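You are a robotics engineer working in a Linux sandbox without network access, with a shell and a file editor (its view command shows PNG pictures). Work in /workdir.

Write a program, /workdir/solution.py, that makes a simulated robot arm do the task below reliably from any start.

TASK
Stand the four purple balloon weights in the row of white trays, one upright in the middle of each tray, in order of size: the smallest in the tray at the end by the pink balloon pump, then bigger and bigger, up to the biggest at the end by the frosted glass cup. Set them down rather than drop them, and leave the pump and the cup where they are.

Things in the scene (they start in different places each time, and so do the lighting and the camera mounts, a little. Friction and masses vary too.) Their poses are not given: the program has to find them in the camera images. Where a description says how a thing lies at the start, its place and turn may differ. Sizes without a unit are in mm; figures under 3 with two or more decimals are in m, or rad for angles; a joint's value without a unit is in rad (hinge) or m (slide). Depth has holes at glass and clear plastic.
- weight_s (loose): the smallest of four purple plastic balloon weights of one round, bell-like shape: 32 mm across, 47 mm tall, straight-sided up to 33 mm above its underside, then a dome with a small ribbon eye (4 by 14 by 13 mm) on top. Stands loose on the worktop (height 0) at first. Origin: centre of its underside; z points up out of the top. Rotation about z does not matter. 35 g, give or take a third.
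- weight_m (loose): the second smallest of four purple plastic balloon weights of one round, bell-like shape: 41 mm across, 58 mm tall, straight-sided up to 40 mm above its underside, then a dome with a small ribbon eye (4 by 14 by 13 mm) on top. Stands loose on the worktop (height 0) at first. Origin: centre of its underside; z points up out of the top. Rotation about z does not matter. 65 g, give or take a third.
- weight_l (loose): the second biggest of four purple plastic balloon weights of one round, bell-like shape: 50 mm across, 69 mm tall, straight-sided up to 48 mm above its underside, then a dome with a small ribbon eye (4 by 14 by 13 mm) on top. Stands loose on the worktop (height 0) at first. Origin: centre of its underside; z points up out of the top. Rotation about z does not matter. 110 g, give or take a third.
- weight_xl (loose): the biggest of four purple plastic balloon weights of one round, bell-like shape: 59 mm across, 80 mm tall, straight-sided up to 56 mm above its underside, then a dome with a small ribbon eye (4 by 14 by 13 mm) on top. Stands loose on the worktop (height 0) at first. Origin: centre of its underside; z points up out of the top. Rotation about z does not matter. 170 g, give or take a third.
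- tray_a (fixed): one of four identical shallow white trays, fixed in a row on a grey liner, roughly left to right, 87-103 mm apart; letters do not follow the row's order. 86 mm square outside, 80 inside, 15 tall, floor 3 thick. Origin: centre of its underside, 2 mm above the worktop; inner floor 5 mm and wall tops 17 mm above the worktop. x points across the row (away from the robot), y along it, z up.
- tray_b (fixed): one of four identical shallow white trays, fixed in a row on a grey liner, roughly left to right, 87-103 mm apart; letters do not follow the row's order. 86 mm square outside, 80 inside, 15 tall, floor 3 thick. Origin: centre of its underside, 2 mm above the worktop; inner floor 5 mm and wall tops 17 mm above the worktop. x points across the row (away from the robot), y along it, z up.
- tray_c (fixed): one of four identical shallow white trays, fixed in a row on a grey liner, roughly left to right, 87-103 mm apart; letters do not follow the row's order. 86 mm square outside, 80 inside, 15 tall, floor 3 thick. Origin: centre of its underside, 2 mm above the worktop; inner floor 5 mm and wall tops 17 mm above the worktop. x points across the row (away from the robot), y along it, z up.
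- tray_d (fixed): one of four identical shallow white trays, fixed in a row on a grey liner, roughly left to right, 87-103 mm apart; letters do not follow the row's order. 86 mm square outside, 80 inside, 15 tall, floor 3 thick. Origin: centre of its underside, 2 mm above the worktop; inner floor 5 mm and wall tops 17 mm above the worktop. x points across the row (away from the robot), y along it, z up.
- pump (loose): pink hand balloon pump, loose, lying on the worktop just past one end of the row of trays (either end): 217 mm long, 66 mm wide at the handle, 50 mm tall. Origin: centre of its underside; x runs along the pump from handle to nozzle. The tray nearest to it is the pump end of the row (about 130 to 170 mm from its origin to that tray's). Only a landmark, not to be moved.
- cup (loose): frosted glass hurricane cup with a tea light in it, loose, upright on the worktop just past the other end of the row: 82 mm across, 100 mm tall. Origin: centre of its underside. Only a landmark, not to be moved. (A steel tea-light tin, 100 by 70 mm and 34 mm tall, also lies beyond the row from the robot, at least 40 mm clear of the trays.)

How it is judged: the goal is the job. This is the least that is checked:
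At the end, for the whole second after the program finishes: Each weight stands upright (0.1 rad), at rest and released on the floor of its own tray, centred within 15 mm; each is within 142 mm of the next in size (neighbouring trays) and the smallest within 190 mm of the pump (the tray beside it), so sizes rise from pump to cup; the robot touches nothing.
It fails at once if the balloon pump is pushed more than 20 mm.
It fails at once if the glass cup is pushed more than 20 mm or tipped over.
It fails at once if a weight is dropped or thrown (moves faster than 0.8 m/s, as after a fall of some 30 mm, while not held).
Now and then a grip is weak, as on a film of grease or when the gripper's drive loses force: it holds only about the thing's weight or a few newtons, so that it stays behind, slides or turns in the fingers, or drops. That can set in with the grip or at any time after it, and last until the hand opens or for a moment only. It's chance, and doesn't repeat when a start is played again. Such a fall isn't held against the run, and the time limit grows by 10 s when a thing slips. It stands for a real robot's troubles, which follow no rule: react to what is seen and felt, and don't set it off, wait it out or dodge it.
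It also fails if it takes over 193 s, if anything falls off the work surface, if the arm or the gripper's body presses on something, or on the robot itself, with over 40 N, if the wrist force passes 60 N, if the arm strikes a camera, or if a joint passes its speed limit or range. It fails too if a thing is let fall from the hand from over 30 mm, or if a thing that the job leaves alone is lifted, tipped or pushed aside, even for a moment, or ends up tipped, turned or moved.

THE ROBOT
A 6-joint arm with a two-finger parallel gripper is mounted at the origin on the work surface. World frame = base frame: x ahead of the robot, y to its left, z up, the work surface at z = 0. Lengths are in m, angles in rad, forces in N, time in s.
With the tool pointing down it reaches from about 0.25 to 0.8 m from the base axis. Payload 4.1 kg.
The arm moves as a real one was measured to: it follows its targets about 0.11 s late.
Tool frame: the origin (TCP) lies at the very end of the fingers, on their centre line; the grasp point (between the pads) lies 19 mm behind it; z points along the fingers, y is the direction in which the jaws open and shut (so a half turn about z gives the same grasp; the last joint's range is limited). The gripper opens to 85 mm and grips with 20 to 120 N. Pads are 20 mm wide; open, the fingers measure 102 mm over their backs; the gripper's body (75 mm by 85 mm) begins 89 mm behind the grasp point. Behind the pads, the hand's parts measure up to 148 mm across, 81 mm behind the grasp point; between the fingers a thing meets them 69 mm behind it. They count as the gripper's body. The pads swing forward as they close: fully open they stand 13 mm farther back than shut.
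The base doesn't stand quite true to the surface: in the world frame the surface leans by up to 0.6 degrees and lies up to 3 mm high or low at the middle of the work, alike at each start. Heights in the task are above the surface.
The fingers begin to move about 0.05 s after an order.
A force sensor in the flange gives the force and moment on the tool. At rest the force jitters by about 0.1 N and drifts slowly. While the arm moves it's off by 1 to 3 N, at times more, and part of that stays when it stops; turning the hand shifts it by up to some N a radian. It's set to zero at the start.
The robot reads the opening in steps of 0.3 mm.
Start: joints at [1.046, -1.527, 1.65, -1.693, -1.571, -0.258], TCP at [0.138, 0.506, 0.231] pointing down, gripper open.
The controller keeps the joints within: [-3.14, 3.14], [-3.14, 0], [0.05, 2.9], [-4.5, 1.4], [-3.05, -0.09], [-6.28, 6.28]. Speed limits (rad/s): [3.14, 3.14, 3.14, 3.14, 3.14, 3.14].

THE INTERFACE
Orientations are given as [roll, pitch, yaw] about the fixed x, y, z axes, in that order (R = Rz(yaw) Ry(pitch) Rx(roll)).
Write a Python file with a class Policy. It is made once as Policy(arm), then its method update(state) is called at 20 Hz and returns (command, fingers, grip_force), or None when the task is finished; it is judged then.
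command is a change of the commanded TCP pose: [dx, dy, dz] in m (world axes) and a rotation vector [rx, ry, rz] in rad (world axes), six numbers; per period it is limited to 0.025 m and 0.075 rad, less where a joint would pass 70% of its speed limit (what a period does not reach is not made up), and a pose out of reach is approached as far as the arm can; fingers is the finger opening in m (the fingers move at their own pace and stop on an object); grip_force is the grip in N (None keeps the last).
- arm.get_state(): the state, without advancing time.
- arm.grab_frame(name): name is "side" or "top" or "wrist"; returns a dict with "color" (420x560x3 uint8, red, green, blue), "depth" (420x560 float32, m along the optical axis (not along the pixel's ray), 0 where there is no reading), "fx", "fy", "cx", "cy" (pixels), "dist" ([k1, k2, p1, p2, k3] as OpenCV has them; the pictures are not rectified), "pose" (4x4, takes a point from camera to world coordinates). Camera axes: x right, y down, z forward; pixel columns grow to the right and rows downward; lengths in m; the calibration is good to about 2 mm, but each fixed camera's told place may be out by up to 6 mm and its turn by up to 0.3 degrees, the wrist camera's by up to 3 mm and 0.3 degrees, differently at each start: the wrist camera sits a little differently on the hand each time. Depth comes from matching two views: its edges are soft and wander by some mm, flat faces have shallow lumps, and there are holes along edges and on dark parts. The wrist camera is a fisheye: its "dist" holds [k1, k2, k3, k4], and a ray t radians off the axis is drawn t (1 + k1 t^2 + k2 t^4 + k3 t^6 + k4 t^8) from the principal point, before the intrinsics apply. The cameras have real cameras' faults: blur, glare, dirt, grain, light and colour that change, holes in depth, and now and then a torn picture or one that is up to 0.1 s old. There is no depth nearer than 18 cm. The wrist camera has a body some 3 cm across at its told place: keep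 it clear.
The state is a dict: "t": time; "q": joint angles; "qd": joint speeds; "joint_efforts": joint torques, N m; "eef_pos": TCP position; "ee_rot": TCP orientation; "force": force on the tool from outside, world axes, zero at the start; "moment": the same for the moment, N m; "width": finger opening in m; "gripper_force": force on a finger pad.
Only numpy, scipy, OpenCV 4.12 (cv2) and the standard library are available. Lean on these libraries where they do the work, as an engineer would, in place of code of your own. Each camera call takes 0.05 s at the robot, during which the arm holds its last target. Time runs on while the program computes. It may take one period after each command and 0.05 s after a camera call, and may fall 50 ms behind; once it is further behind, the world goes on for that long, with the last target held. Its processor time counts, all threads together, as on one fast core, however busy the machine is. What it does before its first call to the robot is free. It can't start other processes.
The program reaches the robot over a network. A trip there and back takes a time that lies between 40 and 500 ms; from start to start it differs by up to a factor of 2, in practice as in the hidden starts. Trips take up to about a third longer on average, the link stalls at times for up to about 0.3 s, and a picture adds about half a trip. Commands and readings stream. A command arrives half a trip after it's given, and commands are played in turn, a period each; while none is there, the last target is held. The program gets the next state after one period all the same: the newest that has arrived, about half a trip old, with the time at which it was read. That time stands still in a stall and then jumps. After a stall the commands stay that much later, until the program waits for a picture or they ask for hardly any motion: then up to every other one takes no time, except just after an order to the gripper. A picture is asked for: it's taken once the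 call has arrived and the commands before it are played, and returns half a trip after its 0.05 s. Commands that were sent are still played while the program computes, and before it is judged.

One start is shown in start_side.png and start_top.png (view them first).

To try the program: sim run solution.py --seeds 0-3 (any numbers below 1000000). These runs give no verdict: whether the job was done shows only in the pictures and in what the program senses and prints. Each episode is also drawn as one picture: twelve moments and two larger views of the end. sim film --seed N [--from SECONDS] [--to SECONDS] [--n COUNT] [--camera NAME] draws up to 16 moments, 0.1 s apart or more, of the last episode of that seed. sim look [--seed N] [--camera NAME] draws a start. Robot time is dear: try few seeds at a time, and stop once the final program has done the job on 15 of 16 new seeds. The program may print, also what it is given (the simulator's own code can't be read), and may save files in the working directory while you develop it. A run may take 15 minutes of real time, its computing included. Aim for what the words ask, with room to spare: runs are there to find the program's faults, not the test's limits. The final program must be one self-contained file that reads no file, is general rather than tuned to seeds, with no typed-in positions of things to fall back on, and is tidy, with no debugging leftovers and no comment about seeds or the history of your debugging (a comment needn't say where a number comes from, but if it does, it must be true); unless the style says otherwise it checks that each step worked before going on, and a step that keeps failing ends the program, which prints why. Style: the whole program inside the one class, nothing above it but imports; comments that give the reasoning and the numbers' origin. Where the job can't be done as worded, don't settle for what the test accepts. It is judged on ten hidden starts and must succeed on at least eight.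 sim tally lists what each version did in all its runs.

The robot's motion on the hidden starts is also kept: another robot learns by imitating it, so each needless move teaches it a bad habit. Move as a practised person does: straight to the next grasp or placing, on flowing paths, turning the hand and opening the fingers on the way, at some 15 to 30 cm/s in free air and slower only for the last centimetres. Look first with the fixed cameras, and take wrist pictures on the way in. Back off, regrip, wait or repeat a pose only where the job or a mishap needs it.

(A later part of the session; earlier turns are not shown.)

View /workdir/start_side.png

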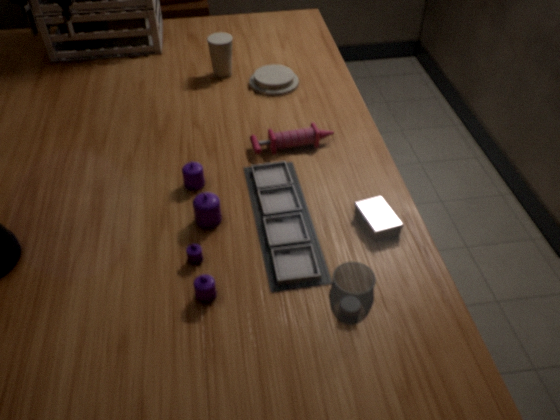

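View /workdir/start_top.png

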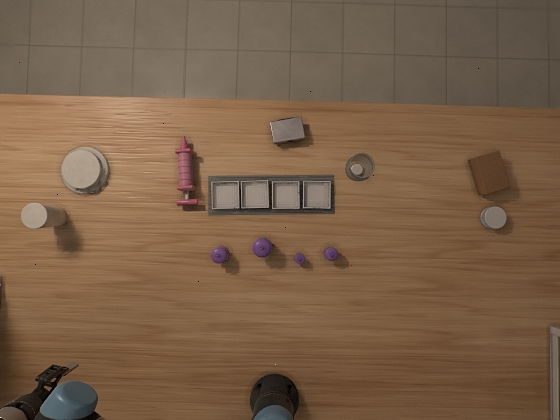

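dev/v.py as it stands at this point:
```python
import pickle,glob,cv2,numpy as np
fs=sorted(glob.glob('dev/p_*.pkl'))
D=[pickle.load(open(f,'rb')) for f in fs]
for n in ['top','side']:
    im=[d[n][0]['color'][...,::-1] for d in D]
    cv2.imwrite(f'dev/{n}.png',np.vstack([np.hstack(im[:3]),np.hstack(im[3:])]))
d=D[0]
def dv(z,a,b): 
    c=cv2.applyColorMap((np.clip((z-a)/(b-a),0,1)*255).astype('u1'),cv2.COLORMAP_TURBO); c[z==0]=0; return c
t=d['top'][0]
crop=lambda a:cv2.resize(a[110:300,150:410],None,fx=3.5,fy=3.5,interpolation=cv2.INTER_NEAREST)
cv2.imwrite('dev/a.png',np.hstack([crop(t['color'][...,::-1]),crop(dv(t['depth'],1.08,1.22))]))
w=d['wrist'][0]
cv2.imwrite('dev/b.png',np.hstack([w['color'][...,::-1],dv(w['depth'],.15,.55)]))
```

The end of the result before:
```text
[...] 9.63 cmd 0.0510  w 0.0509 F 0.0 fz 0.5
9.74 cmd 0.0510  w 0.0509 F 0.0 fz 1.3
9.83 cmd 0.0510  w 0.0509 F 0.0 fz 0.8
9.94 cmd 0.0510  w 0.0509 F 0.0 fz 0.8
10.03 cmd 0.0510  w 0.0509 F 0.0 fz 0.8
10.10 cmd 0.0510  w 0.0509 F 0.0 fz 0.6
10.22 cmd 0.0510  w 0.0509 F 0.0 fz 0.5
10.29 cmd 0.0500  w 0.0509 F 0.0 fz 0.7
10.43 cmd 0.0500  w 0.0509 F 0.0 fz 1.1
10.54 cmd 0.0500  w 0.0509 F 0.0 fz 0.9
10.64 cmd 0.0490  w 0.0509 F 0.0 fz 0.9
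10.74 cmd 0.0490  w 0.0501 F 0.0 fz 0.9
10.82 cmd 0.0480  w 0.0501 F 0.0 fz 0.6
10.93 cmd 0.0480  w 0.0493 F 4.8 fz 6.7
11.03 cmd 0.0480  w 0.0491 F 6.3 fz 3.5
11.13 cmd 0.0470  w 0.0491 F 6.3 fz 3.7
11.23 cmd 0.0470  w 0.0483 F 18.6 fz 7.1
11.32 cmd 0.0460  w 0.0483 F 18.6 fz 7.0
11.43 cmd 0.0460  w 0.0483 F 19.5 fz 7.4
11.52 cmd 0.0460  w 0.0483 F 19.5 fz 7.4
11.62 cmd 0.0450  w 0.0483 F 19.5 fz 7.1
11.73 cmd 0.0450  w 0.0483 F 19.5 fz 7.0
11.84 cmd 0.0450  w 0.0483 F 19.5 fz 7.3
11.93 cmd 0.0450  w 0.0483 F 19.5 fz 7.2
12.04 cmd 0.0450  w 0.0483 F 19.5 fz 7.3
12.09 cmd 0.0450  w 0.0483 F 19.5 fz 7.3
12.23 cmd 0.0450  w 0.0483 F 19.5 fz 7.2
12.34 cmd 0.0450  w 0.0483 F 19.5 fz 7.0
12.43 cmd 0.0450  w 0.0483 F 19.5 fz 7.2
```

```bash
cd /workdir; rm dev/e_*.pkl; cat > solution.py <<'E'
from itertools import permutations
from types import SimpleNamespace

import cv2
import numpy as np
from scipy.optimize import least_squares
from scipy.spatial.transform import Rotation, Slerp


class Policy:
    """Stands four balloon weights in a row of trays, smallest beside the pump.

    A fixed camera gives the layout, and one wrist picture on the way to the
    first weight removes that camera's offset. Each weight is pictured in the
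    closed hand and again just above its tray. The pair tells whether it has
    slid and how far it is from the tray's floor, so the stiff arm can set it
    down softly although the force reading comes about half a second late.

    The job is a generator that yields one motion command per period. Places
    are kept in table coordinates: world x and y, and height above the worktop.
    Units are m, rad, N and s.
    """

    # From the task: diameter, height of the straight side, overall height.
    SIZES = ((0.032, 0.033, 0.047), (0.041, 0.040, 0.058),
             (0.050, 0.048, 0.069), (0.059, 0.056, 0.080))
    NAMES = ("smallest", "second smallest", "second biggest", "biggest")
    TRAY_FLOOR, TRAY_RIM = 0.005, 0.017
    RIM_HALF = 0.0415       # to the middle of a wall: 86 mm outside, 80 inside
    CUP_RADIUS, CUP_HEIGHT = 0.041, 0.100
    FULL_OPEN = 0.085
    PERIOD = 0.05

    DOME_TOP = 1.18         # times the straight side, from wrist depth of one weight
    EYE_RADIUS = 0.0065     # the ribbon eye is taken as a ball
    GRIP = 20.0             # about nine times the heaviest weight
    # The pads give by some 2 mm at full grip. Ordering a little more than that
    # grips fully, while fingers that lose a weight close enough to tell, but
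    # not so far that they drag it by its dome or eye.
    SQUEEZE = 0.0045
    SPEED, ACCEL = 0.27, 0.9
    TURN_ARM = 0.25         # a radian is timed like this much travel: 1.1 rad/s at most
    # Contact was measured at about 15 N per mm, so a command that is never more
    # than this below the last height known to be free presses with under 20 N.
    CREEP = 0.0011
    CENTRED = 0.009         # the task allows 15 mm; the rest is room for error
    GOOD_FIT = 0.7          # share of an outline that the picture has to confirm
    TRIES = 5               # per weight
    UP = np.array([0.0, 0.0, 1.0])

    class Stop(Exception):
        """A step kept failing."""

    def __init__(self, arm):
        cv2.setNumThreads(1)
        self.arm = arm
        self.steps = self.job()
        self.state = None
        self.pos = self.rot = None      # commanded TCP pose, world frame
        self.opening = self.FULL_OPEN
        self.plane = None               # worktop: world z = plane . (x, y, 1)
        self.trays = None               # centres, from the pump's end to the cup's
        self.along = None               # unit vector along the row, to the robot's left
        self.fixtures = None            # points on everything but the weights
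        self.registered = False         # has the wrist camera corrected the layout?
        self.held = None
        self.weights = [
            SimpleNamespace(
                rank=rank, name=self.NAMES[rank], radius=across / 2, straight=straight,
                tall=tall, dome=straight * self.DOME_TOP,
                # Fingertips 26 mm down the straight side, but above the tray's
                # walls when the weight stands on its floor, 12 mm lower.
                tip=max(0.016, straight - 0.026),
                base=None, axis=self.UP,    # base is None while its place is unknown
                doubt=0.0,                  # how far the height of its base may be out
                sure=False, placed=False, tries=0)
            for rank, (across, straight, tall) in enumerate(self.SIZES)]

    def update(self, state):
        self.state = state
        try:
            return next(self.steps), self.opening, self.GRIP
        except StopIteration:
            print("Done: all four weights were seen standing in their trays.")
        except self.Stop as why:
            print(f"Stopped: {why}.")
        return None

    # ------------------------------------------------------------------ the job

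    def job(self):
        self.pos, self.rot = self.measured_pose()
        self.survey()
        for _ in range(3):
            while not all(w.placed for w in self.weights):
                yield from self.find_missing()
                w = self.next_weight()
                if w is None:
                    break
                w.tries += 1
                if w.tries > self.TRIES:
                    raise self.Stop(f"the {w.name} weight is not in its tray after {self.TRIES} tries")
                if (yield from self.pick(w)):
                    yield from self.place(w)
            if (yield from self.inspect()):
                return
        raise self.Stop("the finished row keeps failing its check")

    def next_weight(self):
        """The first of the order with the least empty travel."""
        todo = [w for w in self.weights if not w.placed]
        for w in todo:
            # A fallen weight may roll, and one in the row may block a tray.
            if self.tilt(w.axis) > 0.1 or self.in_row(w.base[:2]):
                return w

        def travel(order):
            starts = [self.pos[:2]] + [self.trays[w.rank] for w in order]
            ends = [w.base[:2] for w in order] + [self.trays.mean(0)]
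            return np.linalg.norm(np.subtract(starts, ends), axis=1).sum()

        return min(permutations(todo), key=travel)[0] if todo else None

    def pick(self, w):
        """Take hold of a weight. False if it has to be tried again."""
        tcp, rot, opening = self.choose_grasp(w)
        if w.sure and self.registered:
            path = self.route(tcp, rot, opening, last_leg=w.dome - w.tip)
        else:
            above = np.r_[tcp[:2], w.tall + 0.045]
            yield from self.follow(self.route(above, rot, opening))
            if w.rank not in self.refine_weights((yield from self.look())):
                print(f"The {w.name} weight is not as expected; looking for it.")
                w.base = None
                return False
            tcp, rot, opening = self.choose_grasp(w)
            path = self.descent(tcp, rot, opening)
        calm = self.state["force"]
        # Motion alone shifts the force reading by a few N.
        if not (yield from self.follow(path, brake=0.35,
                                       alarm=lambda: np.linalg.norm(self.state["force"] - calm) > 20)):
            print(f"The hand met something on its way to the {w.name} weight.")
            w.base = None
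            return False

        for _ in range(2):
            # The fingers start 0.05 s late and were measured to close at 0.15 m/s.
            closing = 0.05 + (self.opening - 2 * w.radius) / 0.15
            self.opening = 2 * w.radius - self.SQUEEZE
            yield from self.hold_still(closing)
            view = yield from self.look()
            if self.state["gripper_force"] > self.GRIP / 2:
                break
            print(f"The grip on the {w.name} weight is weak or empty.")
            yield from self.let_go(opening)
        else:
            w.base = None
            return False
        # Neighbouring sizes differ by 9 mm, so the width confirms which one is held.
        if abs(self.state["width"] + 0.0015 - 2 * w.radius) > 0.004 or not self.learn_grip(view, w):
            print(f"The {w.name} weight does not sit right in the fingers.")
            yield from self.let_go(opening)
            w.base = None
            return False
        return True

    def place(self, w):
        """Carry the held weight to its tray and set it down.

        A weight that was lying is first stood on the worktop, as the leaning
        hand would not fit between its neighbours in the row.
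        """
        to_tray = self.tilt(-self.held.axis) < 0.2
        if to_tray:
            spot, rot = np.r_[self.trays[w.rank], self.TRAY_FLOOR], self.hand_down()
        else:
            spot, rot = self.choose_spot(w)
        # The weight can slide this far before it leaves the pads, so from that
        # height it can neither reach the floor unnoticed nor drop out on the way down.
        hover = w.straight - w.tip + 0.006
        above = spot - rot @ self.held.base + hover * self.UP
        carried = yield from self.follow(self.route(above, rot, first_leg=w.dome - w.tip),
                                         alarm=self.lost_grip)
        for _ in range(4):
            if not carried:
                break
            view = yield from self.look()
            if self.lost_grip():
                break
            doubt = self.measure_held(view)
            if doubt is None:
                view = yield from self.look()
                doubt = self.measure_held(view)
            if self.lost_grip():
                break
            self.refine_weights(view)
            if to_tray:
                self.refine_trays(view, w.rank)
                spot[:2] = self.trays[w.rank]

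            gap = (self.hand() + self.rot @ self.held.base)[2] - spot[2]
            if doubt is None:       # not seen: feel for the floor all the way
                doubt = max(gap - 0.002, 0.0)
            if gap < 0.001 or (yield from self.touch_down(spot, min(doubt, gap))):
                w.base = np.r_[(self.hand() + self.rot @ self.held.base)[:2], spot[2]]
                w.axis, w.doubt, w.sure = self.UP, 0.0, True
                w.placed = self.in_place(w)
                self.held = None
                yield from self.let_go(2 * w.radius + 0.016)
                return
        else:
            raise self.Stop(f"the {w.name} weight finds no floor under it")
        print(f"The {w.name} weight slipped out of the fingers.")
        w.last_seen = self.held.last_seen
        w.base = self.held = None

    def touch_down(self, spot, doubt):
        """Lower the held weight, upright, until the floor is felt."""
        rot = self.rot
        if self.tilt(rot @ self.held.axis) > 0.04:
            rot = self.righting(rot @ self.held.axis) @ rot
        contact = spot - rot @ self.held.base
        calm = self.state["force"][2]

        def pressing(limit):
            return self.state["force"][2] - calm > limit

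        # Aim a little low, so that a true prediction is confirmed at once.
        path = self.descent(contact + (doubt - 0.0005) * self.UP, rot)
        yield from self.follow(path, brake=0.15, alarm=lambda: pressing(10) or self.lost_grip())
        lowest = self.to_world(contact)[2] - doubt - 0.004
        deadline = self.state["t"] + 5 + doubt / 0.0005
        while self.state["t"] < deadline and not self.lost_grip():
            height = self.state["eef_pos"][2]
            # A small force is trusted only once the arm has all but stopped.
            if pressing(10) or (pressing(4) and height < self.pos[2] + 0.002):
                return True
            if height < lowest:
                break
            yield self.step(self.pos - np.clip(self.pos[2] - height + self.CREEP, 0, 0.0003) * self.UP,
                            self.rot)
        return False

    def let_go(self, opening):
        # By the end of this wait the pads have left the weight.
        self.opening = min(opening, self.FULL_OPEN)
        yield from self.hold_still(0.15)

    def lost_grip(self):
        """True once the fingers have closed on nothing."""
        if self.state["width"] > self.held.width - 0.0012 or self.state["gripper_force"] > 2:
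            self.held.last_seen = self.state["eef_pos"][:2]
            return False
        return True

    def inspect(self):
        """Withdraw to where the wrist camera sees the whole row, and check it."""
        middle = np.r_[self.trays.mean(0), 0.23]
        yield from self.follow(self.route(middle, self.hand_down(), self.FULL_OPEN, from_above=False))
        for _ in range(2):      # a single picture may be torn
            view = yield from self.look()
            self.refine_trays(view)
            seen = self.refine_weights(view, enough=0.55)
            if len(seen) == len(self.weights):
                break
        for w in self.weights:
            if w.rank not in seen:
                w.base = None
            w.placed = self.in_place(w)
            if not w.placed:
                print(f"The {w.name} weight does not pass the check.")
        return all(w.placed for w in self.weights)

    def find_missing(self):
        """Look from above for each weight whose place is unknown, until it is at rest."""
        for _ in range(8):
            w = next((w for w in self.weights if w.base is None), None)
            if w is None:
                return
            # The camera sits on the hand's x side; this puts the place ahead of the fingertips.
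            rot = self.hand_down()
            above = np.r_[w.last_seen, 0.17] - 0.02 * rot[:, 0]
            yield from self.follow(self.route(above, rot, self.FULL_OPEN, from_above=False))
            for _ in range(6):
                view = yield from self.look()
                before = w.base
                w.base = None
                self.refine_weights(view, doubt_rest=True)
                self.recognise(view)
                if w.base is None or self.tilt(w.axis) < 0.1:
                    break
                if before is not None and np.linalg.norm(w.base - before) < 0.003:
                    break
            else:
                w.base = None
            if w.base is None:
                w.last_seen = self.stray_place(w)
        if any(w.base is None for w in self.weights):
            raise self.Stop("a weight cannot be found at rest")

    def in_place(self, w):
        return (w.base is not None and self.tilt(w.axis) < 0.1
                and np.linalg.norm(w.base[:2] - self.trays[w.rank]) < self.CENTRED)

    # ------------------------------------------------------------------ planning

    def choose_grasp(self, w):
        """TCP place, orientation and opening that leave room and need little turning."""
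        opening = min(2 * w.radius + 0.024, self.FULL_OPEN)
        tilt = self.tilt(w.axis)
        options = []
        if tilt < 0.1:
            # A round thing can be taken any way; the row's heading saves a turn later.
            for turn in np.radians(np.arange(-90, 91, 10)):
                options.append((w.base + w.tip * w.axis, self.hand_down(turn), opening, 0.003 * abs(turn)))
        else:
            # The jaws close along the line about which it has tipped. Of a quarter
            # turn, the hand leans part now and the rest when standing it up.
            jaws = np.cross(self.UP, w.axis) / np.sin(tilt)
            for lean in {min(tilt, limit) for limit in (0.8, 0.65, 0.5)}:
                ahead = -Rotation.from_rotvec(lean * jaws).apply(self.UP)
                for side in (jaws, -jaws):
                    rot = np.column_stack([np.cross(side, ahead), side, ahead])
                    effort = 0.001 * Rotation.from_matrix(rot @ self.rot.T).magnitude() - 0.005 * lean
                    for share in (0.5, 0.65):
                        middle = w.base + share * w.straight * w.axis
                        # As deep as leaves the corner of the 20 mm pads 6 mm off the worktop.
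                        deep = min(0.012, (middle[2] - 0.006 - 0.010 * np.sin(lean)) / np.cos(lean))
                        for wide in (opening, 2 * w.radius + 0.012):
                            options.append((middle + deep * ahead, rot, wide, effort - 0.1 * wide))
        points = self.obstacles(skip=w, near=[w.base])

        def merit(option):
            tcp, rot, wide, effort = option
            room = min(self.clearance(points, tcp - back * rot[:, 2], rot, wide).min() for back in (0, 0.03))
            return min(room, 0.015) - effort - self.strain(tcp, rot)

        tcp, rot, opening, _ = max(options, key=merit)
        if self.clearance(points, tcp, rot, opening).min() < -0.002:
            raise self.Stop(f"the fingers have no room around the {w.name} weight")
        return tcp, rot, opening

    def choose_spot(self, w):
        """A free place on the worktop nearby, and the hand's pose that stands the weight there."""
        upright = self.righting(self.rot @ self.held.axis) @ self.rot
        points = self.obstacles(skip=w, near=[w.base], reach=0.4)
        options = []
        for shift in np.mgrid[-0.2:0.081:0.04, -0.12:0.121:0.04].reshape(2, -1).T:
            spot = np.r_[w.base[:2] + shift, 0.0]
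            # It needs room there for the upright hand that takes it next.
            if (spot[0] < 0.3 or self.in_row(spot[:2], 0.04)
                    or np.linalg.norm(points[:, :2] - spot[:2], axis=1).min() < w.radius + 0.035):
                continue
            for turn in np.radians(np.arange(-90, 91, 30)):
                rot = Rotation.from_rotvec(turn * self.UP).as_matrix() @ upright
                # Keeping near the row's heading keeps the last joint from winding up.
                astray = np.linalg.norm(rot[:, 0] - self.hand_down()[:, 0])
                cost = np.linalg.norm(shift) + 0.05 * abs(turn) + 0.02 * astray + 10 * self.strain(spot, rot)
                options.append((cost, spot, rot))
        for _, spot, rot in sorted(options, key=lambda option: option[0]):
            if self.clearance(points, spot - rot @ self.held.base, rot, self.FULL_OPEN).min() > 0.012:
                return spot, rot
        raise self.Stop(f"there is no free place to stand the {w.name} weight up")

    @staticmethod
    def strain(tcp, rot):
        """Penalty for a wrist (some 0.27 m behind the TCP) near the ends of the 0.25-0.8 m reach."""
        radius = np.linalg.norm((tcp - 0.27 * rot[:, 2])[:2])
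        return 0.2 * (max(0.33 - radius, 0) + max(radius - 0.72, 0))

    def hand_down(self, turn=0.0):
        """Pointing down, jaws across the row so that the fingers miss the neighbours."""
        heading = np.arctan2(self.along[1], self.along[0])
        return Rotation.from_euler("xyz", [np.pi, 0, heading + turn]).as_matrix()

    def obstacles(self, skip=None, near=(), reach=0.25):
        """Points on the things near some places. A far one keeps the set from being empty."""
        points = [self.fixtures]
        for w in self.weights:
            if w is not skip and w.base is not None:
                points += [self.body(w, w.base, w.axis, 12, 4), [w.base + w.tall * w.axis]]
        points = np.vstack(points)
        keep = np.any([np.linalg.norm(points[:, :2] - p[:2], axis=1) < reach for p in near], axis=0)
        return np.vstack([points[keep], [9.0, 9.0, 0.0]])

    def clearance(self, points, tcp, rot, opening):
        """Distance from each point to the hand, modelled as boxes after the task's sizes."""
        local = (points - tcp) @ rot
        half = opening / 2
        boxes = np.array([                                              # x, |y|, z ranges
            [[-0.011, half, -0.045], [0.011, half + 0.009, 0.0]],       # fingers
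            [[-0.020, half, -0.075], [0.020, half + 0.025, -0.045]],    # links
            [[-0.020, -1.0, -0.125], [0.020, 0.074, -0.075]],           # knuckles
            [[-0.038, -1.0, -0.300], [0.038, 0.043, -0.108]],           # body
            [[0.030, -1.0, -0.210], [0.095, 0.030, -0.170]]])           # wrist camera
        folded = np.column_stack([local[:, 0], abs(local[:, 1]), local[:, 2]])
        out = np.maximum(boxes[:, None, 0] - folded, folded - boxes[:, None, 1])
        room = (np.linalg.norm(np.maximum(out, 0), axis=2) + np.minimum(out.max(2), 0)).min(0)
        if self.held:
            # The load counts as 15 mm longer than it is, in case it slides.
            w = self.held.weight
            height = (local - self.held.base) @ self.held.axis
            aside = np.linalg.norm(np.cross(local - self.held.base, self.held.axis), axis=1)
            room = np.minimum(room, np.max([aside - w.radius, -height - 0.015, height - w.tall], axis=0))
        return room

    def route(self, goal, rot, opening=None, first_leg=None, last_leg=0.0, from_above=True):
        """The lowest arch to a pose that keeps 15 mm clear of everything.

        Straight legs lead off and onto a weight; a cubic curve joins them.
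        The hand turns and the fingers take their next opening along the curve.
        """
        start = self.hand()
        opening = self.opening if opening is None else opening
        leave = self.UP if self.held else -self.rot[:, 2]
        enter = self.UP if self.held else -rot[:, 2]
        if first_leg is None:
            # Between weights the fingers first rise past the domes around them.
            around = [w.base[2] + w.dome - start[2] for w in self.weights
                      if w.base is not None and np.linalg.norm(w.base[:2] - start[:2]) < 0.06]
            first_leg = max([0.0, 0.04 - start[2]] + around)
        a, d = start + first_leg * leave, goal + last_leg * enter
        points = self.obstacles(self.held and self.held.weight, np.linspace(a, d, 6), 0.13)
        wide = max(opening, self.opening)
        # What is already nearer than that at either end only must not come nearer still.
        needed = np.minimum(0.015, np.minimum(self.clearance(points, a, self.rot, self.opening),
                                              self.clearance(points, d, rot, opening)) - 0.004)
        u = np.linspace(0, 1, 200)
        rots = self.turning(rot, u)
        bulge = 0.02 + 0.1 * np.linalg.norm(d - a)
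        for extra in np.arange(0, 0.2, 0.015):
            # Above the tallest thing there is nothing to climb out of.
            b = a + (bulge + extra) * leave if start[2] < 0.16 else a + (d - a) / 3 * [1, 1, 0]
            c = d + (bulge + extra) * enter if from_above else d + (a - d) / 3 * [1, 1, 0]
            curve = self.bezier(a, b, c, d, u)
            if all((self.clearance(points, curve[i], rots[i],
                                   self.opening if i < 60 else wide if i < 140 else opening) > needed).all()
                   for i in range(10, 200, 12)):
                break
        leg = np.linspace(0, 1, 30, endpoint=False)[:, None]
        return SimpleNamespace(
            places=np.vstack([start + leg * (a - start), curve, (goal + leg * (d - goal))[::-1]]),
            turned=np.r_[np.zeros(30), u, np.ones(30)], rot=rot, opening=opening)

    def descent(self, goal, rot, opening=None):
        """A short way down that makes its sideways correction early."""
        start = self.hand()
        drop = (start[2] - goal[2]) * self.UP
        u = np.linspace(0, 1, 100)
        return SimpleNamespace(
            places=self.bezier(start, goal + 0.75 * drop, goal + 0.4 * drop, goal, u),
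            turned=np.minimum(1.5 * u, 1), rot=rot, opening=opening or self.opening)

    # ------------------------------------------------------------------ motion

    def follow(self, path, brake=0.7, alarm=None):
        """Run along a path, slowing for bends and for its end. False if the alarm cut it short."""
        angle = Rotation.from_matrix(path.rot @ self.rot.T).magnitude()
        knots = np.column_stack([path.places, self.TURN_ARM * angle * self.ease(path.turned)])
        length = np.r_[0, np.cumsum(np.linalg.norm(np.diff(knots, axis=0), axis=1) + 1e-9)]
        if length[-1] < 0.0002:
            return True

        def at(values, where):
            return np.column_stack([np.interp(where, length, column) for column in np.atleast_2d(values.T)])

        s, ds = np.linspace(0, length[-1], 10 + int(length[-1] / 0.002), retstep=True)
        bend = np.linalg.norm(np.diff(at(path.places, s), 2, axis=0), axis=1) / ds ** 2
        cap = np.r_[0, np.clip(1.5 * self.ACCEL / (bend + 1e-6), 0.03 ** 2, self.SPEED ** 2), 0]
        cap = np.minimum(cap, 2 * brake * (s[-1] - s))
        # The squared speed changes by at most 2 * ACCEL per metre, either way.
        speed = np.sqrt((cap + 2 * self.ACCEL * abs(s[:, None] - s)).min(1))
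        times = np.r_[0, np.cumsum(2 * ds / (speed[1:] + speed[:-1]))]
        done = np.interp(np.arange(-1, times[-1] / self.PERIOD + 3) * self.PERIOD, times, s)
        done = np.convolve(done, np.ones(3) / 3, "valid")[1:]
        turned = at(path.turned, done)[:, 0]
        for place, rot, share in zip(at(path.places, done), self.turning(path.rot, turned), turned):
            if share > 0.3:
                self.opening = path.opening
            command = self.step(self.to_world(place), rot)
            yield command
            if alarm and alarm():
                # Stop over a few periods, but go no lower.
                for fade in (0.75, 0.5, 0.25):
                    yield self.step(self.pos + fade * np.maximum(command[:3], [-1, -1, 0]), self.rot)
                return False
        return True

    def step(self, pos, rot):
        command = np.r_[pos - self.pos, Rotation.from_matrix(rot @ self.rot.T).as_rotvec()]
        self.pos, self.rot = pos, rot
        return command

    def hold_still(self, seconds):
        for _ in range(round(seconds / self.PERIOD)):
            yield np.zeros(6)

    def look(self):
        """A wrist picture with the arm at rest, which also renews the worktop's height."""
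        # The arm is 0.11 s behind its commands and the picture may be 0.1 s old.
        yield from self.hold_still(0.15)
        view = self.take("wrist")
        self.plane = view.plane
        # What the controller could not follow is not made up, so start from where the arm is.
        pos, rot = self.measured_pose()
        if np.linalg.norm(pos - self.pos) > 0.006:
            yield from self.hold_still(0.5)
            self.pos, self.rot = self.measured_pose()
        return view

    def measured_pose(self):
        return np.array(self.state["eef_pos"]), Rotation.from_euler("xyz", self.state["ee_rot"]).as_matrix()

    def turning(self, rot, shares):
        return Slerp([0, 1], Rotation.from_matrix([self.rot, rot]))(self.ease(shares)).as_matrix()

    # ------------------------------------------------------------------ the scene

    def survey(self):
        """Find the trays, the pump and the weights with the fixed cameras."""
        for camera in ("top", "side", "top", "side"):
            view = self.take(camera)
            if self.trays is None:
                self.find_row(view)
            if self.trays is not None and self.find_weights(view):
                self.map_fixtures(view)
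                self.plane = view.plane
                return
        raise self.Stop("the trays and the pump cannot be made out" if self.trays is None
                        else "the four weights cannot be made out")

    def find_row(self, view):
        """Find the liner as a grey bar on the wood, then each tray by its rim."""
        cell = 0.005
        middle = np.array([0.55, 0.0])      # the middle of the arm's reach
        colour = self.unwarp(view, view.colour, middle, np.array([0.0, 1.0]), 0.0, (200, 200), cell)
        warmth = np.log((colour[..., 0] + 8) / (colour[..., 2] + 8))
        grey = np.clip(np.median(warmth) - warmth, 0, 0.3)
        h = self.unwarp(view, view.height, middle, np.array([0.0, 1.0]), 0.0, (200, 200), cell)
        grey[~(abs(h) < 0.05)] = 0
        best = (-1,)
        for angle in np.arange(-45, 45.1, 1.5):
            turn = cv2.getRotationMatrix2D((99.5, 99.5), angle, 1)
            turned = cv2.warpAffine(grey, turn, (200, 200))
            # The liner is about 0.4 by 0.11 m, with wood around it.
            _, score, _, peak = cv2.minMaxLoc(cv2.blur(turned, (79, 21)) - cv2.blur(turned, (91, 33)))
            if score > best[0]:
                best = score, np.radians(angle), cv2.invertAffineTransform(turn) @ [*peak, 1] - 99.5
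        _, angle, peak = best
        along = np.array([np.sin(angle), np.cos(angle)])
        trays = middle + cell * peak[::-1] + np.outer(np.arange(4) - 1.5, along) * 0.095
        for reach in (16, 5):
            scores = self.rim_scores(view, trays, along, reach)
            trays = trays + [self.peak_shift(score, along) for score in scores]
            slope = np.polyfit(trays[:, 1], trays[:, 0], 1)[0]
            along = np.array([slope, 1.0]) / np.hypot(slope, 1)
        gaps = np.diff(trays @ along)
        if gaps.min() < 0.082 or gaps.max() > 0.108 or np.ptp(trays @ self.across(along)) > 0.008:
            return
        # The pump's middle lies 130 to 170 mm from the tray at its end.
        pink = self.on_level(view, view.rays[view.pink], 0.03)
        counts = [(np.linalg.norm(pink[:, :2] - (end + way * 0.12 * along), axis=1) < 0.14).sum()
                  for end, way in ((trays[0], -1), (trays[-1], 1))]
        if max(counts) > 60 + 3 * min(counts):
            self.trays, self.along = (trays if counts[0] > counts[1] else trays[::-1]), along

    def find_weights(self, view):
        """Rank the purple things in reach by their width. True if they match the four weights."""
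        found = []
        model = self.weights[1]
        for blob in self.blobs(view, view.purple):
            fit = self.fit(view, blob.edge, model, np.r_[blob.place[:2], 0], self.UP, "xys")
            if fit.support > 0.5 and 0.011 < model.radius + fit.swell < 0.036:
                found.append((fit.support, model.radius + fit.swell, blob))
        found = sorted(sorted(found, key=lambda f: -f[0])[:4], key=lambda f: f[1])
        if len(found) < 4 or any(abs(f[1] - w.radius) > 0.005 for f, w in zip(found, self.weights)):
            return False
        for (_, _, blob), w in zip(found, self.weights):
            fit = self.fit(view, blob.edge, w, np.r_[blob.place[:2], 0], self.UP, "xys")
            w.base, w.last_seen = fit.base, fit.base[:2]
            w.sure = view.name == "top" and fit.support > 0.85 and abs(fit.swell) < 0.002
        return True

    def map_fixtures(self, view):
        """Points on the pump, the tin, the cup and the trays' rims."""
        raised = cv2.erode(((view.height > 0.022) & (view.height < 0.15)).astype(np.uint8), np.ones((2, 2)))
        points = view.points[raised > 0]
        keep = self.in_reach(points) & ~self.in_row(points[:, :2])
        for w in self.weights:
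            keep &= np.linalg.norm(points[:, :2] - w.base[:2], axis=1) > w.radius + 0.02
        parts = [np.unique(np.round(points[keep] / 0.01), axis=0) * 0.01]
        # Glass gives no depth, so the cup is the large hole past the last tray.
        holes = cv2.morphologyEx(np.isnan(view.height).astype(np.uint8), cv2.MORPH_OPEN, np.ones((4, 4)))
        glass = self.on_level(view, view.rays[holes > 0], self.CUP_HEIGHT / 2)
        glass = glass[np.linalg.norm(glass[:, :2] - self.trays[-1], axis=1) < 0.23]
        if len(glass) > 50:
            ring = self.CUP_RADIUS * self.circle(16) + np.median(glass[:, :2], axis=0)
            parts += [np.c_[ring, np.full(16, h)] for h in np.linspace(0.02, self.CUP_HEIGHT, 4)]
        square = self.circle(32) / abs(self.circle(32)).max(1, keepdims=True) * self.RIM_HALF
        rim = square @ [self.along, self.across(self.along)]
        parts += [np.c_[tray + rim, np.full(32, self.TRAY_RIM)] for tray in self.trays]
        self.fixtures = np.vstack(parts)

    def refine_weights(self, view, enough=GOOD_FIT, doubt_rest=False):
        """Refit the standing weights that a wrist picture shows, and return their ranks.

        With doubt_rest, one that should be in plain view but does not fit counts as missing.
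        """
        known = [w for w in self.weights if w.base is not None and not (self.held and w is self.held.weight)]
        edge = self.edge(view, view.purple)
        if not known or not len(edge):
            return []
        off = np.array([self.outline(view, edge, w, w.base, w.axis) for w in known])
        shifts = {}
        for i, w in enumerate(known):
            # 16 mm covers the told errors of a fixed camera and the wrist camera together.
            own = edge[(off.argmin(0) == i) & (off[i] < 0.016)]
            fit = self.fit(view, own, w, w.base, w.axis, "xys")
            if fit.support >= enough and abs(fit.swell) < 0.0017:
                shifts[w.rank] = fit.base - w.base
                w.base, w.last_seen, w.sure = fit.base, fit.base[:2], True
            elif doubt_rest:
                area = self.silhouette(view, w)
                hidden = np.isnan(view.height) & ~view.purple
                for other in known:
                    if other is not w:
                        hidden |= self.silhouette(view, other)
                if area.any() and hidden[area].mean() < 0.1 and not area[[0, -1]].any() and not area[:, [0, -1]].any():
                    w.base, w.placed = None, False
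        if shifts and not self.registered:
            # The fixed camera's error is nearly the same shift for all it saw.
            shift = np.mean(list(shifts.values()), axis=0)
            for w in known:
                if w.rank not in shifts and w.base is not None:
                    w.base = w.base + shift
            self.trays = self.trays + shift[:2]
            self.fixtures = self.fixtures + shift
            self.registered = True
        return list(shifts)

    def refine_trays(self, view, rank=1.5):
        """Shift the row onto the rims in a wrist picture, heeding most those near a tray."""
        scores = self.rim_scores(view, self.trays, self.along, 8)
        total = np.tensordot(0.5 ** abs(np.arange(4) - rank), scores, 1)
        shift = self.peak_shift(total, self.along)
        if np.linalg.norm(shift) < 0.008:
            self.trays = self.trays + shift

    def recognise(self, view):
        """Match missing weights, in any pose, to the purple that no known weight explains."""
        for blob in self.blobs(view, self.unexplained(view)):
            points = view.points[blob.mask & ~np.isnan(view.height)]
            missing = [w for w in self.weights if w.base is None]
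            if len(points) < 100 or not missing:
                continue
            points = points[::len(points) // 100]
            fits = []
            for w in missing:
                for axis in [self.UP, *np.c_[self.circle(6), np.full(6, 0.2)] / np.hypot(1, 0.2)]:
                    middle = np.r_[points[:, :2].mean(0), np.percentile(points[:, 2], 80) - w.radius]
                    fits.append((self.fit(view, blob.edge, w, middle - w.dome / 2 * axis, axis, "xyzab", points), w))
            fit, w = min(fits, key=lambda f: f[0].cost)
            if fit.support > 0.5:
                w.base, w.last_seen, w.doubt, w.sure = fit.base, fit.base[:2], 0.003, True
                w.axis = fit.axis if self.tilt(fit.axis) > 0.1 else self.UP
                w.placed = self.in_place(w)

    def stray_place(self, w):
        """Where a fixed camera sees purple that no known weight explains."""
        for camera in ("side", "top"):
            view = self.take(camera)
            blobs = self.blobs(view, self.unexplained(view))
            if blobs:
                return max(blobs, key=lambda blob: blob.mask.sum()).place[:2]
        # Seen nowhere, it may be hidden by the hand: look from a little further on.
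        return w.last_seen - 0.06 * self.along

    def unexplained(self, view):
        mask = view.purple.copy()
        for w in self.weights:
            if w.base is not None:
                mask &= ~self.silhouette(view, w, 0.002 if view.name == "wrist" else 0.012)
        return cv2.morphologyEx(mask.astype(np.uint8), cv2.MORPH_OPEN, np.ones((5, 5))) > 0

    def learn_grip(self, view, w):
        """Note how the weight sits in the closed hand. False if not well between the pads."""
        edge = self.edge_near(view, w, w.base, w.axis, 0.012)
        fit = self.fit(view, edge, w, w.base, w.axis, "xys")
        pos, rot = self.measured_pose()
        hand = np.eye(4)
        hand[:3, :3], hand[:3, 3] = rot, pos - self.ground(pos) * self.UP
        middle = (fit.base + w.tip * w.axis - hand[:3, 3]) @ rot
        # Over 8 mm off, its side would be at the edge of the 20 mm pads.
        if fit.support < 0.5 or (self.tilt(w.axis) < 0.1 and abs(middle[0]) > 0.008):
            return False
        w.base = fit.base
        self.held = SimpleNamespace(
            weight=w, base=(fit.base - hand[:3, 3]) @ rot, axis=w.axis @ rot, swell=fit.swell,
            support=fit.support, doubt=w.doubt, width=self.state["width"], last_seen=pos[:2],
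            from_camera=view.inverse @ hand)
        self.refine_weights(view)
        return True

    def measure_held(self, view):
        """Update the weight's pose in the hand. Returns the doubt about its height, None if unseen."""
        held, w = self.held, self.held.weight
        hand = view.pose @ held.from_camera
        rot, tcp = hand[:3, :3], hand[:3, 3]
        base, axis = tcp + rot @ held.base, rot @ held.axis
        edge = self.edge_near(view, w, base, axis, 0.016)
        # Mostly it can only have slid straight down, which one outline fixes best.
        fit = self.fit(view, edge, w, base, axis, "z", swell=held.swell)
        if fit.support >= held.support - 0.13 and abs(fit.base[2] - base[2]) < 0.0007:
            return held.doubt
        doubt = 0.0015
        if fit.support < held.support - 0.13:
            fit = self.fit(view, edge, w, fit.base, axis, "xyzab", swell=held.swell)
            doubt = 0.004
            if fit.support < 0.55:
                return None
        print(f"The {w.name} weight has moved {1000 * np.linalg.norm(fit.base - base):.0f} mm in the fingers.")
        held.base, held.axis = np.linalg.solve(rot, fit.base - tcp), np.linalg.solve(rot, fit.axis)
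        held.support, held.doubt = fit.support, max(held.doubt, doubt)
        return held.doubt

    # ------------------------------------------------------------------ pictures

    def take(self, name):
        """A picture with its rays, its points in table coordinates and its colour masks."""
        frame = self.arm.grab_frame(name)
        self.state = self.arm.get_state()
        view = SimpleNamespace(name=name, dist=np.asarray(frame["dist"], float),
                               lens=cv2.fisheye if name == "wrist" else cv2,
                               matrix=np.array([[frame["fx"], 0, frame["cx"]], [0, frame["fy"], frame["cy"]], [0, 0, 1]]))
        depth = np.where(frame["depth"] > 0, frame["depth"], np.float32("nan"))
        view.rays = self.pixel_rays(view, *depth.shape)
        pose = np.asarray(frame["pose"], float)
        view.points = cv2.transform(view.rays, np.c_[pose[:3, :3]]) * depth[..., None] + pose[:3, 3].astype(np.float32)
        view.plane = self.fit_worktop(view.points[::5, ::5].reshape(-1, 3))
        level = np.eye(4)
        level[2, [0, 1, 3]] = -view.plane
        view.pose = level @ pose
        view.inverse = np.linalg.inv(view.pose)
        view.points = cv2.transform(view.points, level[:3])
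        view.height = np.ascontiguousarray(view.points[..., 2])

        # Green's shortfall from a mix of red and blue is zero for grey and, with the
        # mix set from the picture, for the wood. Only weights and pump stand out.
        view.colour = frame["color"].astype(np.float32)
        red, green, blue = cv2.split(cv2.GaussianBlur(view.colour, (0, 0), 0.7))
        wood = np.median(view.colour[::5, ::5][abs(view.height[::5, ::5]) < 0.01], axis=0)
        mix = float(np.clip((wood[1] - wood[2]) / max(wood[0] - wood[2], 1), 0.3, 0.75))
        magenta = (mix * red + (1 - mix) * blue - green) / ((red + green + blue) / 3 + 10)
        # Edges lie at half the local peak, which still holds behind a smear on the lens.
        peak = cv2.dilate(cv2.blur(magenta, (3, 3)), np.ones((13, 13)))
        tinted = (magenta > 0.5 * peak) & (peak > 0.13)
        # Purple has about as much blue over green as red, or more; pink has under half.
        reddish = blue - green < 0.62 * (red - green)
        view.pink = cv2.morphologyEx((tinted & reddish & (magenta > 0.7 * peak)).astype(np.uint8),
                                     cv2.MORPH_OPEN, np.ones((3, 3))) > 0
        view.purple = tinted & (cv2.dilate(view.pink.astype(np.uint8), np.ones((5, 5))) == 0)
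        view.reddish = reddish
        return view

    @staticmethod
    def pixel_rays(view, rows, cols):
        """Each pixel's ray (x, y, 1), worked out for every fourth pixel and interpolated."""
        grid = np.mgrid[1.5:cols:4, 1.5:rows:4].T
        flat = view.lens.undistortPoints(grid.reshape(-1, 1, 2), view.matrix, view.dist).reshape(grid.shape)
        return cv2.resize(np.dstack([flat, np.ones(grid.shape[:2])]).astype(np.float32), (cols, rows))

    def fit_worktop(self, points):
        points = points[abs(points[:, 2]) < 0.025].astype(float)
        points = points[self.in_reach(points)]
        if self.trays is not None:
            points = points[~self.in_row(points[:, :2], 0.01)]
        if len(points) < 300:
            raise self.Stop("the worktop is not in the depth picture")
        terms = np.c_[points[:, :2], np.ones(len(points))]
        keep = np.ones(len(points), bool)
        for _ in range(5):
            plane = np.linalg.lstsq(terms[keep], points[keep, 2], rcond=None)[0]
            error = abs(points[:, 2] - terms @ plane)
            keep = error < 3.5 * np.median(error)
        return plane

    def unwarp(self, view, image, centre, along, height, size, cell):
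        """A level plane seen from above: columns run along a direction, rows across it."""
        to_table = np.column_stack([np.r_[cell * along, 0], np.r_[cell * self.across(along), 0],
                                    np.r_[centre, height] - view.pose[:3, 3]])
        to_table[:, 2] -= to_table[:, :2] @ (np.subtract(size, 1) / 2)
        maps = view.lens.initUndistortRectifyMap(
            view.matrix, view.dist, np.linalg.inv(view.inverse[:3, :3] @ to_table), np.eye(3), size, cv2.CV_32FC1)
        return cv2.remap(image, *maps, cv2.INTER_LINEAR, borderMode=cv2.BORDER_REPLICATE)

    def rim_scores(self, view, trays, along, reach):
        """For each tray, how well a bright square rim fits at each shift of up to reach mm."""
        white = view.colour.min(2)
        half = 50 + reach
        scores = []
        for tray in trays:
            patch = self.unwarp(view, white, tray, along, self.TRAY_RIM, (2 * half + 1,) * 2, 0.001)
            # The floor under the logarithm flattens the dark hand and weights.
            patch = cv2.GaussianBlur(np.log(np.maximum(patch, 0.5 * np.percentile(patch, 90)) + 1), (0, 0), 0.8)
            score = 0
            for flip in (np.asarray, np.transpose):
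                image = flip(patch)
                ridge = np.clip(2 * image - np.roll(image, 4, 0) - np.roll(image, -4, 0), -0.5, 0.5)
                lines = cv2.blur(np.ascontiguousarray(ridge), (75, 1))
                walls = sum(np.roll(lines, mm, 0) for mm in (-42, -41, 41, 42))
                score = score + flip(walls)[50:-50, 50:-50]
            scores.append(score)
        return np.array(scores)

    def peak_shift(self, score, along):
        row, col = np.subtract(np.unravel_index(score.argmax(), score.shape), len(score) // 2)
        return 0.001 * (col * along + row * self.across(along))

    def blobs(self, view, mask):
        """The purple patches of a mask that are in reach and could be (part of) a weight."""
        count, labels, stats, centres = cv2.connectedComponentsWithStats(mask.astype(np.uint8))
        blobs = []
        for i in 1 + np.flatnonzero(stats[1:count, cv2.CC_STAT_AREA] > 35):
            place = self.on_level(view, view.rays[int(centres[i, 1]), int(centres[i, 0])], 0.03)
            own = labels == i
            heights = view.height[own]
            if (self.in_reach(place) and view.reddish[own].mean() < 0.7
                    and ((heights > 0.005) & (heights < 0.11)).mean() > 0.2):
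                blobs.append(SimpleNamespace(mask=own, place=place, edge=self.edge(view, own)))
        return blobs

    @staticmethod
    def edge(view, mask):
        """The rays (x, y) of the pixels on the outer edges of a mask's patches."""
        contours = cv2.findContours(mask.astype(np.uint8), cv2.RETR_EXTERNAL, cv2.CHAIN_APPROX_NONE)[0]
        pixels = np.vstack([np.empty((0, 2), int)] + [c[:, 0] for c in contours if len(c) > 15])
        return view.rays[pixels[:, 1], pixels[:, 0], :2].astype(float)

    def edge_near(self, view, w, base, axis, within):
        edge = self.edge(view, view.purple)
        return edge[self.outline(view, edge, w, base, axis) < within]

    def silhouette(self, view, w, margin=0.0):
        """The pixels that a weight should cover."""
        local = self.in_camera(view, self.body(w, w.base, w.axis, 16))
        local = np.vstack([local, self.in_camera(view, w.base + w.tall * w.axis)])
        pixels = view.lens.projectPoints(local[:, None], np.zeros(3), np.zeros(3), view.matrix, view.dist)[0]
        mask = np.zeros(view.height.shape, np.uint8)
        cv2.fillConvexPoly(mask, cv2.convexHull(np.round(pixels).astype(np.int32)), 1)
        grow = 1 + 2 * round(margin * view.matrix[0, 0] / max(local[:, 2].mean(), 0.1))
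        return cv2.dilate(mask, np.ones((grow, grow))) > 0

    def outline(self, view, rays, w, base, axis):
        """How far outside a weight's outline each ray passes (negative inside)."""
        local = self.in_camera(view, self.body(w, base, axis, 32))
        flat = local[:, :2] / np.maximum(local[:, 2:], 0.02)
        hull = flat[cv2.convexHull(flat.astype(np.float32), returnPoints=False)[:, 0]]
        sides = np.roll(hull, -1, 0) - hull
        normals = sides[:, ::-1] * [1, -1] / (np.linalg.norm(sides, axis=1, keepdims=True) + 1e-12)
        body = (rays @ normals.T - (hull * normals).sum(1)).max(1) * max(local[:, 2].mean(), 0.02)
        eye = self.in_camera(view, base + (w.tall - self.EYE_RADIUS) * axis)
        return np.minimum(body, np.linalg.norm(rays * eye[2] - eye[:2], axis=1) - 0.8 * self.EYE_RADIUS)

    def fit(self, view, edge, w, base, axis, free, points=None, swell=0.0):
        """Fit a weight's outline to edge rays, and its surface to depth points if given.

        free names what may change: shifts x, y and z, tilts a and b, and s, a
        swelling of the outline. support is the share of the outline confirmed.
        """
        if len(edge) < 12:
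            return SimpleNamespace(base=base, axis=axis, swell=swell, support=0.0, cost=np.inf)
        edge = edge[::1 + len(edge) // 150]
        pixel = self.in_camera(view, base + w.straight / 2 * axis)[2] / view.matrix[0, 0]
        sideways = self.frame(axis)[:2]
        index = ["xyzabs".index(letter) for letter in free]

        def pose(values):
            # In mm, with a tilt counted at 30 mm from the weight's middle.
            change = np.zeros(6)
            change[index] = 0.001 * values
            new_axis = axis + change[3:5] @ sideways / 0.03
            new_axis /= np.linalg.norm(new_axis)
            return base + change[:3] + w.straight / 2 * (axis - new_axis), new_axis, swell + change[5]

        def errors(values):
            # In pixels. An edge pixel's middle lies half a pixel inside the true edge.
            new_base, new_axis, new_swell = pose(values)
            off = (self.outline(view, edge, w, new_base, new_axis) - new_swell) / pixel + 0.5
            return off if points is None else np.r_[off, self.surface(points, w, new_base, new_axis) / 0.001]

        # First a loss that draws from afar, then one that ignores fingers and glare.
        values = np.full(len(index), 0.01)
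        for loss in ("soft_l1", "cauchy"):
            result = least_squares(errors, values + 10, loss=loss, f_scale=0.7, diff_step=1e-3, ftol=1e-3,
                                   max_nfev=20) if False else None
            result = least_squares(errors, values, loss=loss, f_scale=0.7, ftol=1e-3, max_nfev=25,
                                   jac=lambda v: self.slopes(errors, v))
            values = result.x
        base, axis, swell = pose(values)
        middle = self.in_camera(view, base + w.dome / 2 * axis)
        spokes = edge[abs(result.fun[:len(edge)]) < 1.3] - middle[:2] / middle[2]
        sectors = np.unique(np.floor(np.arctan2(spokes[:, 1], spokes[:, 0]) / np.pi * 10) % 20)
        return SimpleNamespace(base=base, axis=axis, swell=swell, support=len(sectors) / 20, cost=result.cost)

    # ------------------------------------------------------------------ geometry

    def body(self, w, base, axis, spokes, rings=2):
        """Points in rings on a weight's straight side and dome."""
        arc = np.array([0.4, 0.8, 1.2])
        radii = w.radius * np.r_[np.ones(rings), np.cos(arc)]
        heights = np.r_[np.linspace(0, w.straight, rings), w.straight + (w.dome - w.straight) * np.sin(arc)]
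        ring = self.circle(spokes) @ self.frame(axis)[:2]
        return (base + radii[:, None, None] * ring + heights[:, None, None] * axis).reshape(-1, 3)

    @staticmethod
    def surface(points, w, base, axis):
        """About how far outside a weight each point lies."""
        height = (points - base) @ axis
        aside = np.linalg.norm(points - base - height[:, None] * axis, axis=1)
        rise = w.dome - w.straight
        u, v = aside / w.radius, np.maximum(height - w.straight, 0) / rise
        size = np.hypot(u, v) + 1e-9
        return np.maximum((size - 1) * size / (np.hypot(u / w.radius, v / rise) + 1e-9), -height)

    def hand(self):
        """The commanded TCP in table coordinates."""
        return self.pos - self.ground(self.pos) * self.UP

    def to_world(self, place):
        return place + self.ground(place) * self.UP

    def ground(self, place):
        return self.plane @ [place[0], place[1], 1]

    def in_row(self, xy, margin=0.0):
        """On the liner, which ends some 15 mm outside the trays."""
        offset = xy - self.trays.mean(0)
        half = np.linalg.norm(self.trays[0] - self.trays[-1]) / 2
        return ((abs(offset @ self.along) < half + 0.06 + margin)
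                & (abs(offset @ self.across(self.along)) < 0.06 + margin))

    @staticmethod
    def in_reach(points):
        """Ahead of the robot and within its 0.25-0.8 m reach, with a little to spare."""
        radius = np.linalg.norm(points[..., :2], axis=-1)
        return (points[..., 0] > 0.2) & (radius < 0.83)

    @staticmethod
    def on_level(view, rays, height):
        """Where camera rays meet a level plane."""
        origin, ways = view.pose[:3, 3], rays @ view.pose[:3, :3].T
        return origin + ways * (height - origin[2]) / ways[..., 2:]

    @staticmethod
    def in_camera(view, points):
        return points @ view.inverse[:3, :3].T + view.inverse[:3, 3]

    def righting(self, axis):
        """The least rotation that stands an axis upright."""
        return Rotation.align_vectors([self.UP], [axis])[0].as_matrix()

    @staticmethod
    def tilt(axis):
        return np.arctan2(np.hypot(axis[0], axis[1]), axis[2])

    @staticmethod
    def frame(axis):
        """Two unit vectors square to an axis and to each other, then the axis."""
        x, y, z = axis
        k = 1 / (1 + z + 1e-9)
        return np.array([[1 - k * x * x, -k * x * y, -x], [-k * x * y, 1 - k * y * y, -y], axis])

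    @staticmethod
    def across(along):
        return np.array([along[1], -along[0]])

    @staticmethod
    def circle(count):
        angles = np.arange(count) * (2 * np.pi / count)
        return np.column_stack([np.cos(angles), np.sin(angles)])

    @staticmethod
    def bezier(a, b, c, d, u):
        u = u[:, None]
        return (1 - u) ** 3 * a + 3 * (1 - u) ** 2 * u * b + 3 * (1 - u) * u ** 2 * c + u ** 3 * d

    @staticmethod
    def ease(u):
        return np.clip(u * u * (3 - 2 * u), 0, 1)
E
python3 - <<'E'
s=open('/workdir/solution.py').read()
i=s.index("        values = np.full(len(index), 0.01)");j=s.index("            values = result.x")
s=s[:i]+'''        values = np.zeros(len(index))
        for loss in ("soft_l1", "cauchy"):
            result = least_squares(errors, values, loss=loss, f_scale=0.7, x_scale=5.0, ftol=1e-3, max_nfev=25)
'''+s[j:]
open('/workdir/solution.py','w').write(s)
E
cat > dev/off.py <<'E'
import sys,pickle,glob,time,cv2,numpy as np
sys.path.insert(0,'/workdir');np.set_printoptions(precision=4,suppress=True,linewidth=170)
from solution import Policy
class Arm:
    def __init__(s,d):s.d=d
    def grab_frame(s,n):return s.d[n][0]
    def get_state(s):return s.d['st']
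for f in sorted(glob.glob('dev/p_*.pkl')):
    d=pickle.load(open(f,'rb'))
    for cam in ['top','side']:
        P=Policy(Arm(d));t=time.process_time();v=P.take(cam);t1=time.process_time();P.find_row(v);t2=time.process_time();ok=P.find_weights(v);t3=time.process_time()
        if P.trays is not None and ok:P.map_fixtures(v)
        print(cam,'%.3f %.3f %.3f %.3f'%(t1-t,t2-t1,t3-t2,time.process_time()-t3),ok,None if P.trays is None else (P.trays.ravel(),np.diff(P.trays@P.along)),None if P.fixtures is None else len(P.fixtures))
        if ok:print('    ',np.ravel([w.base[:2] for w in P.weights]),[w.sure for w in P.weights])
        print('    ',[(round(x.support,2),round(2000*(x.swell+.0205),1)) for x in [P.fit(v,b.edge,P.weights[1],np.r_[b.place[:2],0],P.UP,'xys') for b in P.blobs(v,v.purple)]])
E
OMP_NUM_THREADS=1 python3 dev/off.py
```

```text
top 0.167 0.072 0.120 0.005 True (array([ 0.5541, -0.2222,  0.5867, -0.1373,  0.6205, -0.041 ,  0.6564,  0.047 ]), array([0.091, 0.102, 0.095])) 412
     [ 0.5331  0.0212  0.5053  0.1343  0.5787  0.1815  0.4555 -0.0875] [np.True_, np.True_, np.True_, np.True_]
     [(1.0, np.float64(47.5)), (1.0, np.float64(30.3)), (1.0, np.float64(39.8)), (1.0, np.float64(58.9))]
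side 0.089 0.069 0.142 0.006 True (array([ 0.5515, -0.2139,  0.5797, -0.1369,  0.6131, -0.0404,  0.6494,  0.0487]), array([0.0821, 0.102 , 0.0962])) 436
     [ 0.529   0.0226  0.4988  0.1344  0.5714  0.1817  0.4491 -0.0847] [False, False, False, False]
     [(1.0, np.float64(46.7)), (1.0, np.float64(36.3)), (1.0, np.float64(25.8)), (0.75, np.float64(56.6))]
top 0.081 0.070 0.109 0.005 True (array([ 0.5855,  0.099 ,  0.5895,  0.002 ,  0.5885, -0.088 ,  0.5875, -0.185 ]), array([-0.097, -0.09 , -0.097])) 462
     [ 0.4389  0.1013  0.4193 -0.2378  0.4387 -0.1135  0.4498  0.2476] [np.True_, np.True_, np.True_, np.False_]
     [(1.0, np.float64(56.1)), (1.0, np.float64(48.1)), (1.0, np.float64(30.0)), (1.0, np.float64(37.7))]
side 0.018 0.074 0.165 0.007 True (array([ 0.5913,  0.0861,  0.5949, -0.0138,  0.5936, -0.1169,  0.5927, -0.1989]), array([-0.1   , -0.1031, -0.082 ])) 452
     [ 0.444   0.0905  0.4242 -0.2499  0.4439 -0.1249  0.4556  0.2367] [False, False, False, False]
     [(0.65, np.float64(54.9)), (0.7, np.float64(25.3)), (0.75, np.float64(45.4)), (0.6, np.float64(37.4))]
top 0.082 0.071 0.112 0.004 True (array([ 0.5627,  0.109 ,  0.5917,  0.0163,  0.6133, -0.0721,  0.636 , -0.1644]), array([-0.097, -0.091, -0.095])) 360
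     [ 0.5075 -0.1808  0.3912  0.2458  0.4525  0.0588  0.4319 -0.0651] [np.True_, np.True_, np.True_, np.True_]
     [(1.0, np.float64(30.0)), (1.0, np.float64(49.9)), (1.0, np.float64(59.3)), (1.0, np.float64(40.2))]
side 0.019 0.069 0.089 0.000 False (array([ 0.5648,  0.1127,  0.5938,  0.02  ,  0.6145, -0.0687,  0.6369, -0.16  ]), array([-0.097, -0.091, -0.094])) None
     [(0.45, np.float64(27.9)), (0.5, np.float64(38.7)), (0.5, np.float64(54.6)), (0.5, np.float64(25.0))]
top 0.073 0.070 0.104 0.005 True (array([ 0.6035, -0.2165,  0.6325, -0.127 ,  0.6652, -0.0389,  0.7024,  0.0497]), array([0.094, 0.094, 0.096])) 464
     [ 0.5455  0.2952  0.4281 -0.0626  0.4957  0.0408  0.4828 -0.1358] [np.True_, np.True_, np.True_, np.True_]
     [(1.0, np.float64(27.1)), (1.0, np.float64(49.4)), (1.0, np.float64(58.1)), (1.0, np.float64(40.2))]
side 0.018 0.070 0.149 0.007 True (array([ 0.6021, -0.2153,  0.631 , -0.1245,  0.664 , -0.0342,  0.7004,  0.0535]), array([0.0953, 0.0961, 0.0949])) 503
     [ 0.5433  0.2984  0.4269 -0.0569  0.4942  0.0465  0.4817 -0.1298] [False, False, False, False]
     [(0.85, np.float64(24.2)), (0.6, np.float64(45.8)), (0.95, np.float64(37.1)), (0.9, np.float64(55.7))]
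top 0.080 0.074 0.130 0.005 True (array([ 0.6111, -0.0483,  0.6162,  0.0496,  0.6172,  0.1447,  0.6219,  0.2356]), array([0.098 , 0.0951, 0.091 ])) 447
     [ 0.4378  0.0527  0.5148  0.02    0.4405  0.2013  0.3905 -0.2863] [np.True_, np.True_, np.True_, np.True_]
     [(1.0, np.float64(40.4)), (1.0, np.float64(47.6)), (1.0, np.float64(30.5)), (1.0, np.float64(59.4))]
side 0.020 0.083 0.163 0.007 True (array([ 0.6088, -0.0532,  0.6139,  0.0447,  0.6151,  0.1438,  0.6185,  0.2277]), array([0.098 , 0.0991, 0.084 ])) 485
     [ 0.4372  0.0482  0.5133  0.0167  0.4387  0.1941  0.391  -0.2864] [False, False, False, False]
     [(1.0, np.float64(46.7)), (0.95, np.float64(25.5)), (1.0, np.float64(36.6)), (0.75, np.float64(54.2))]
top 0.094 0.078 0.106 0.004 True (array([ 0.6282, -0.1374,  0.6365, -0.0437,  0.6526,  0.048 ,  0.6629,  0.1415]), array([0.094, 0.093, 0.094])) 378
     [ 0.4318 -0.1803  0.4462 -0.0679  0.4357  0.0754  0.4479  0.1873] [np.True_, np.True_, np.True_, np.True_]
     [(1.0, np.float64(58.2)), (1.0, np.float64(50.5)), (0.95, np.float64(40.5)), (1.0, np.float64(32.0))]
side 0.019 0.074 0.070 0.000 False (array([ 0.6288, -0.1405,  0.636 , -0.0476,  0.6511,  0.0442,  0.6603,  0.1368]), array([0.0931, 0.093 , 0.093 ])) None
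     [(0.45, np.float64(55.4)), (0.45, np.float64(40.2)), (0.5, np.float64(35.4))]
```

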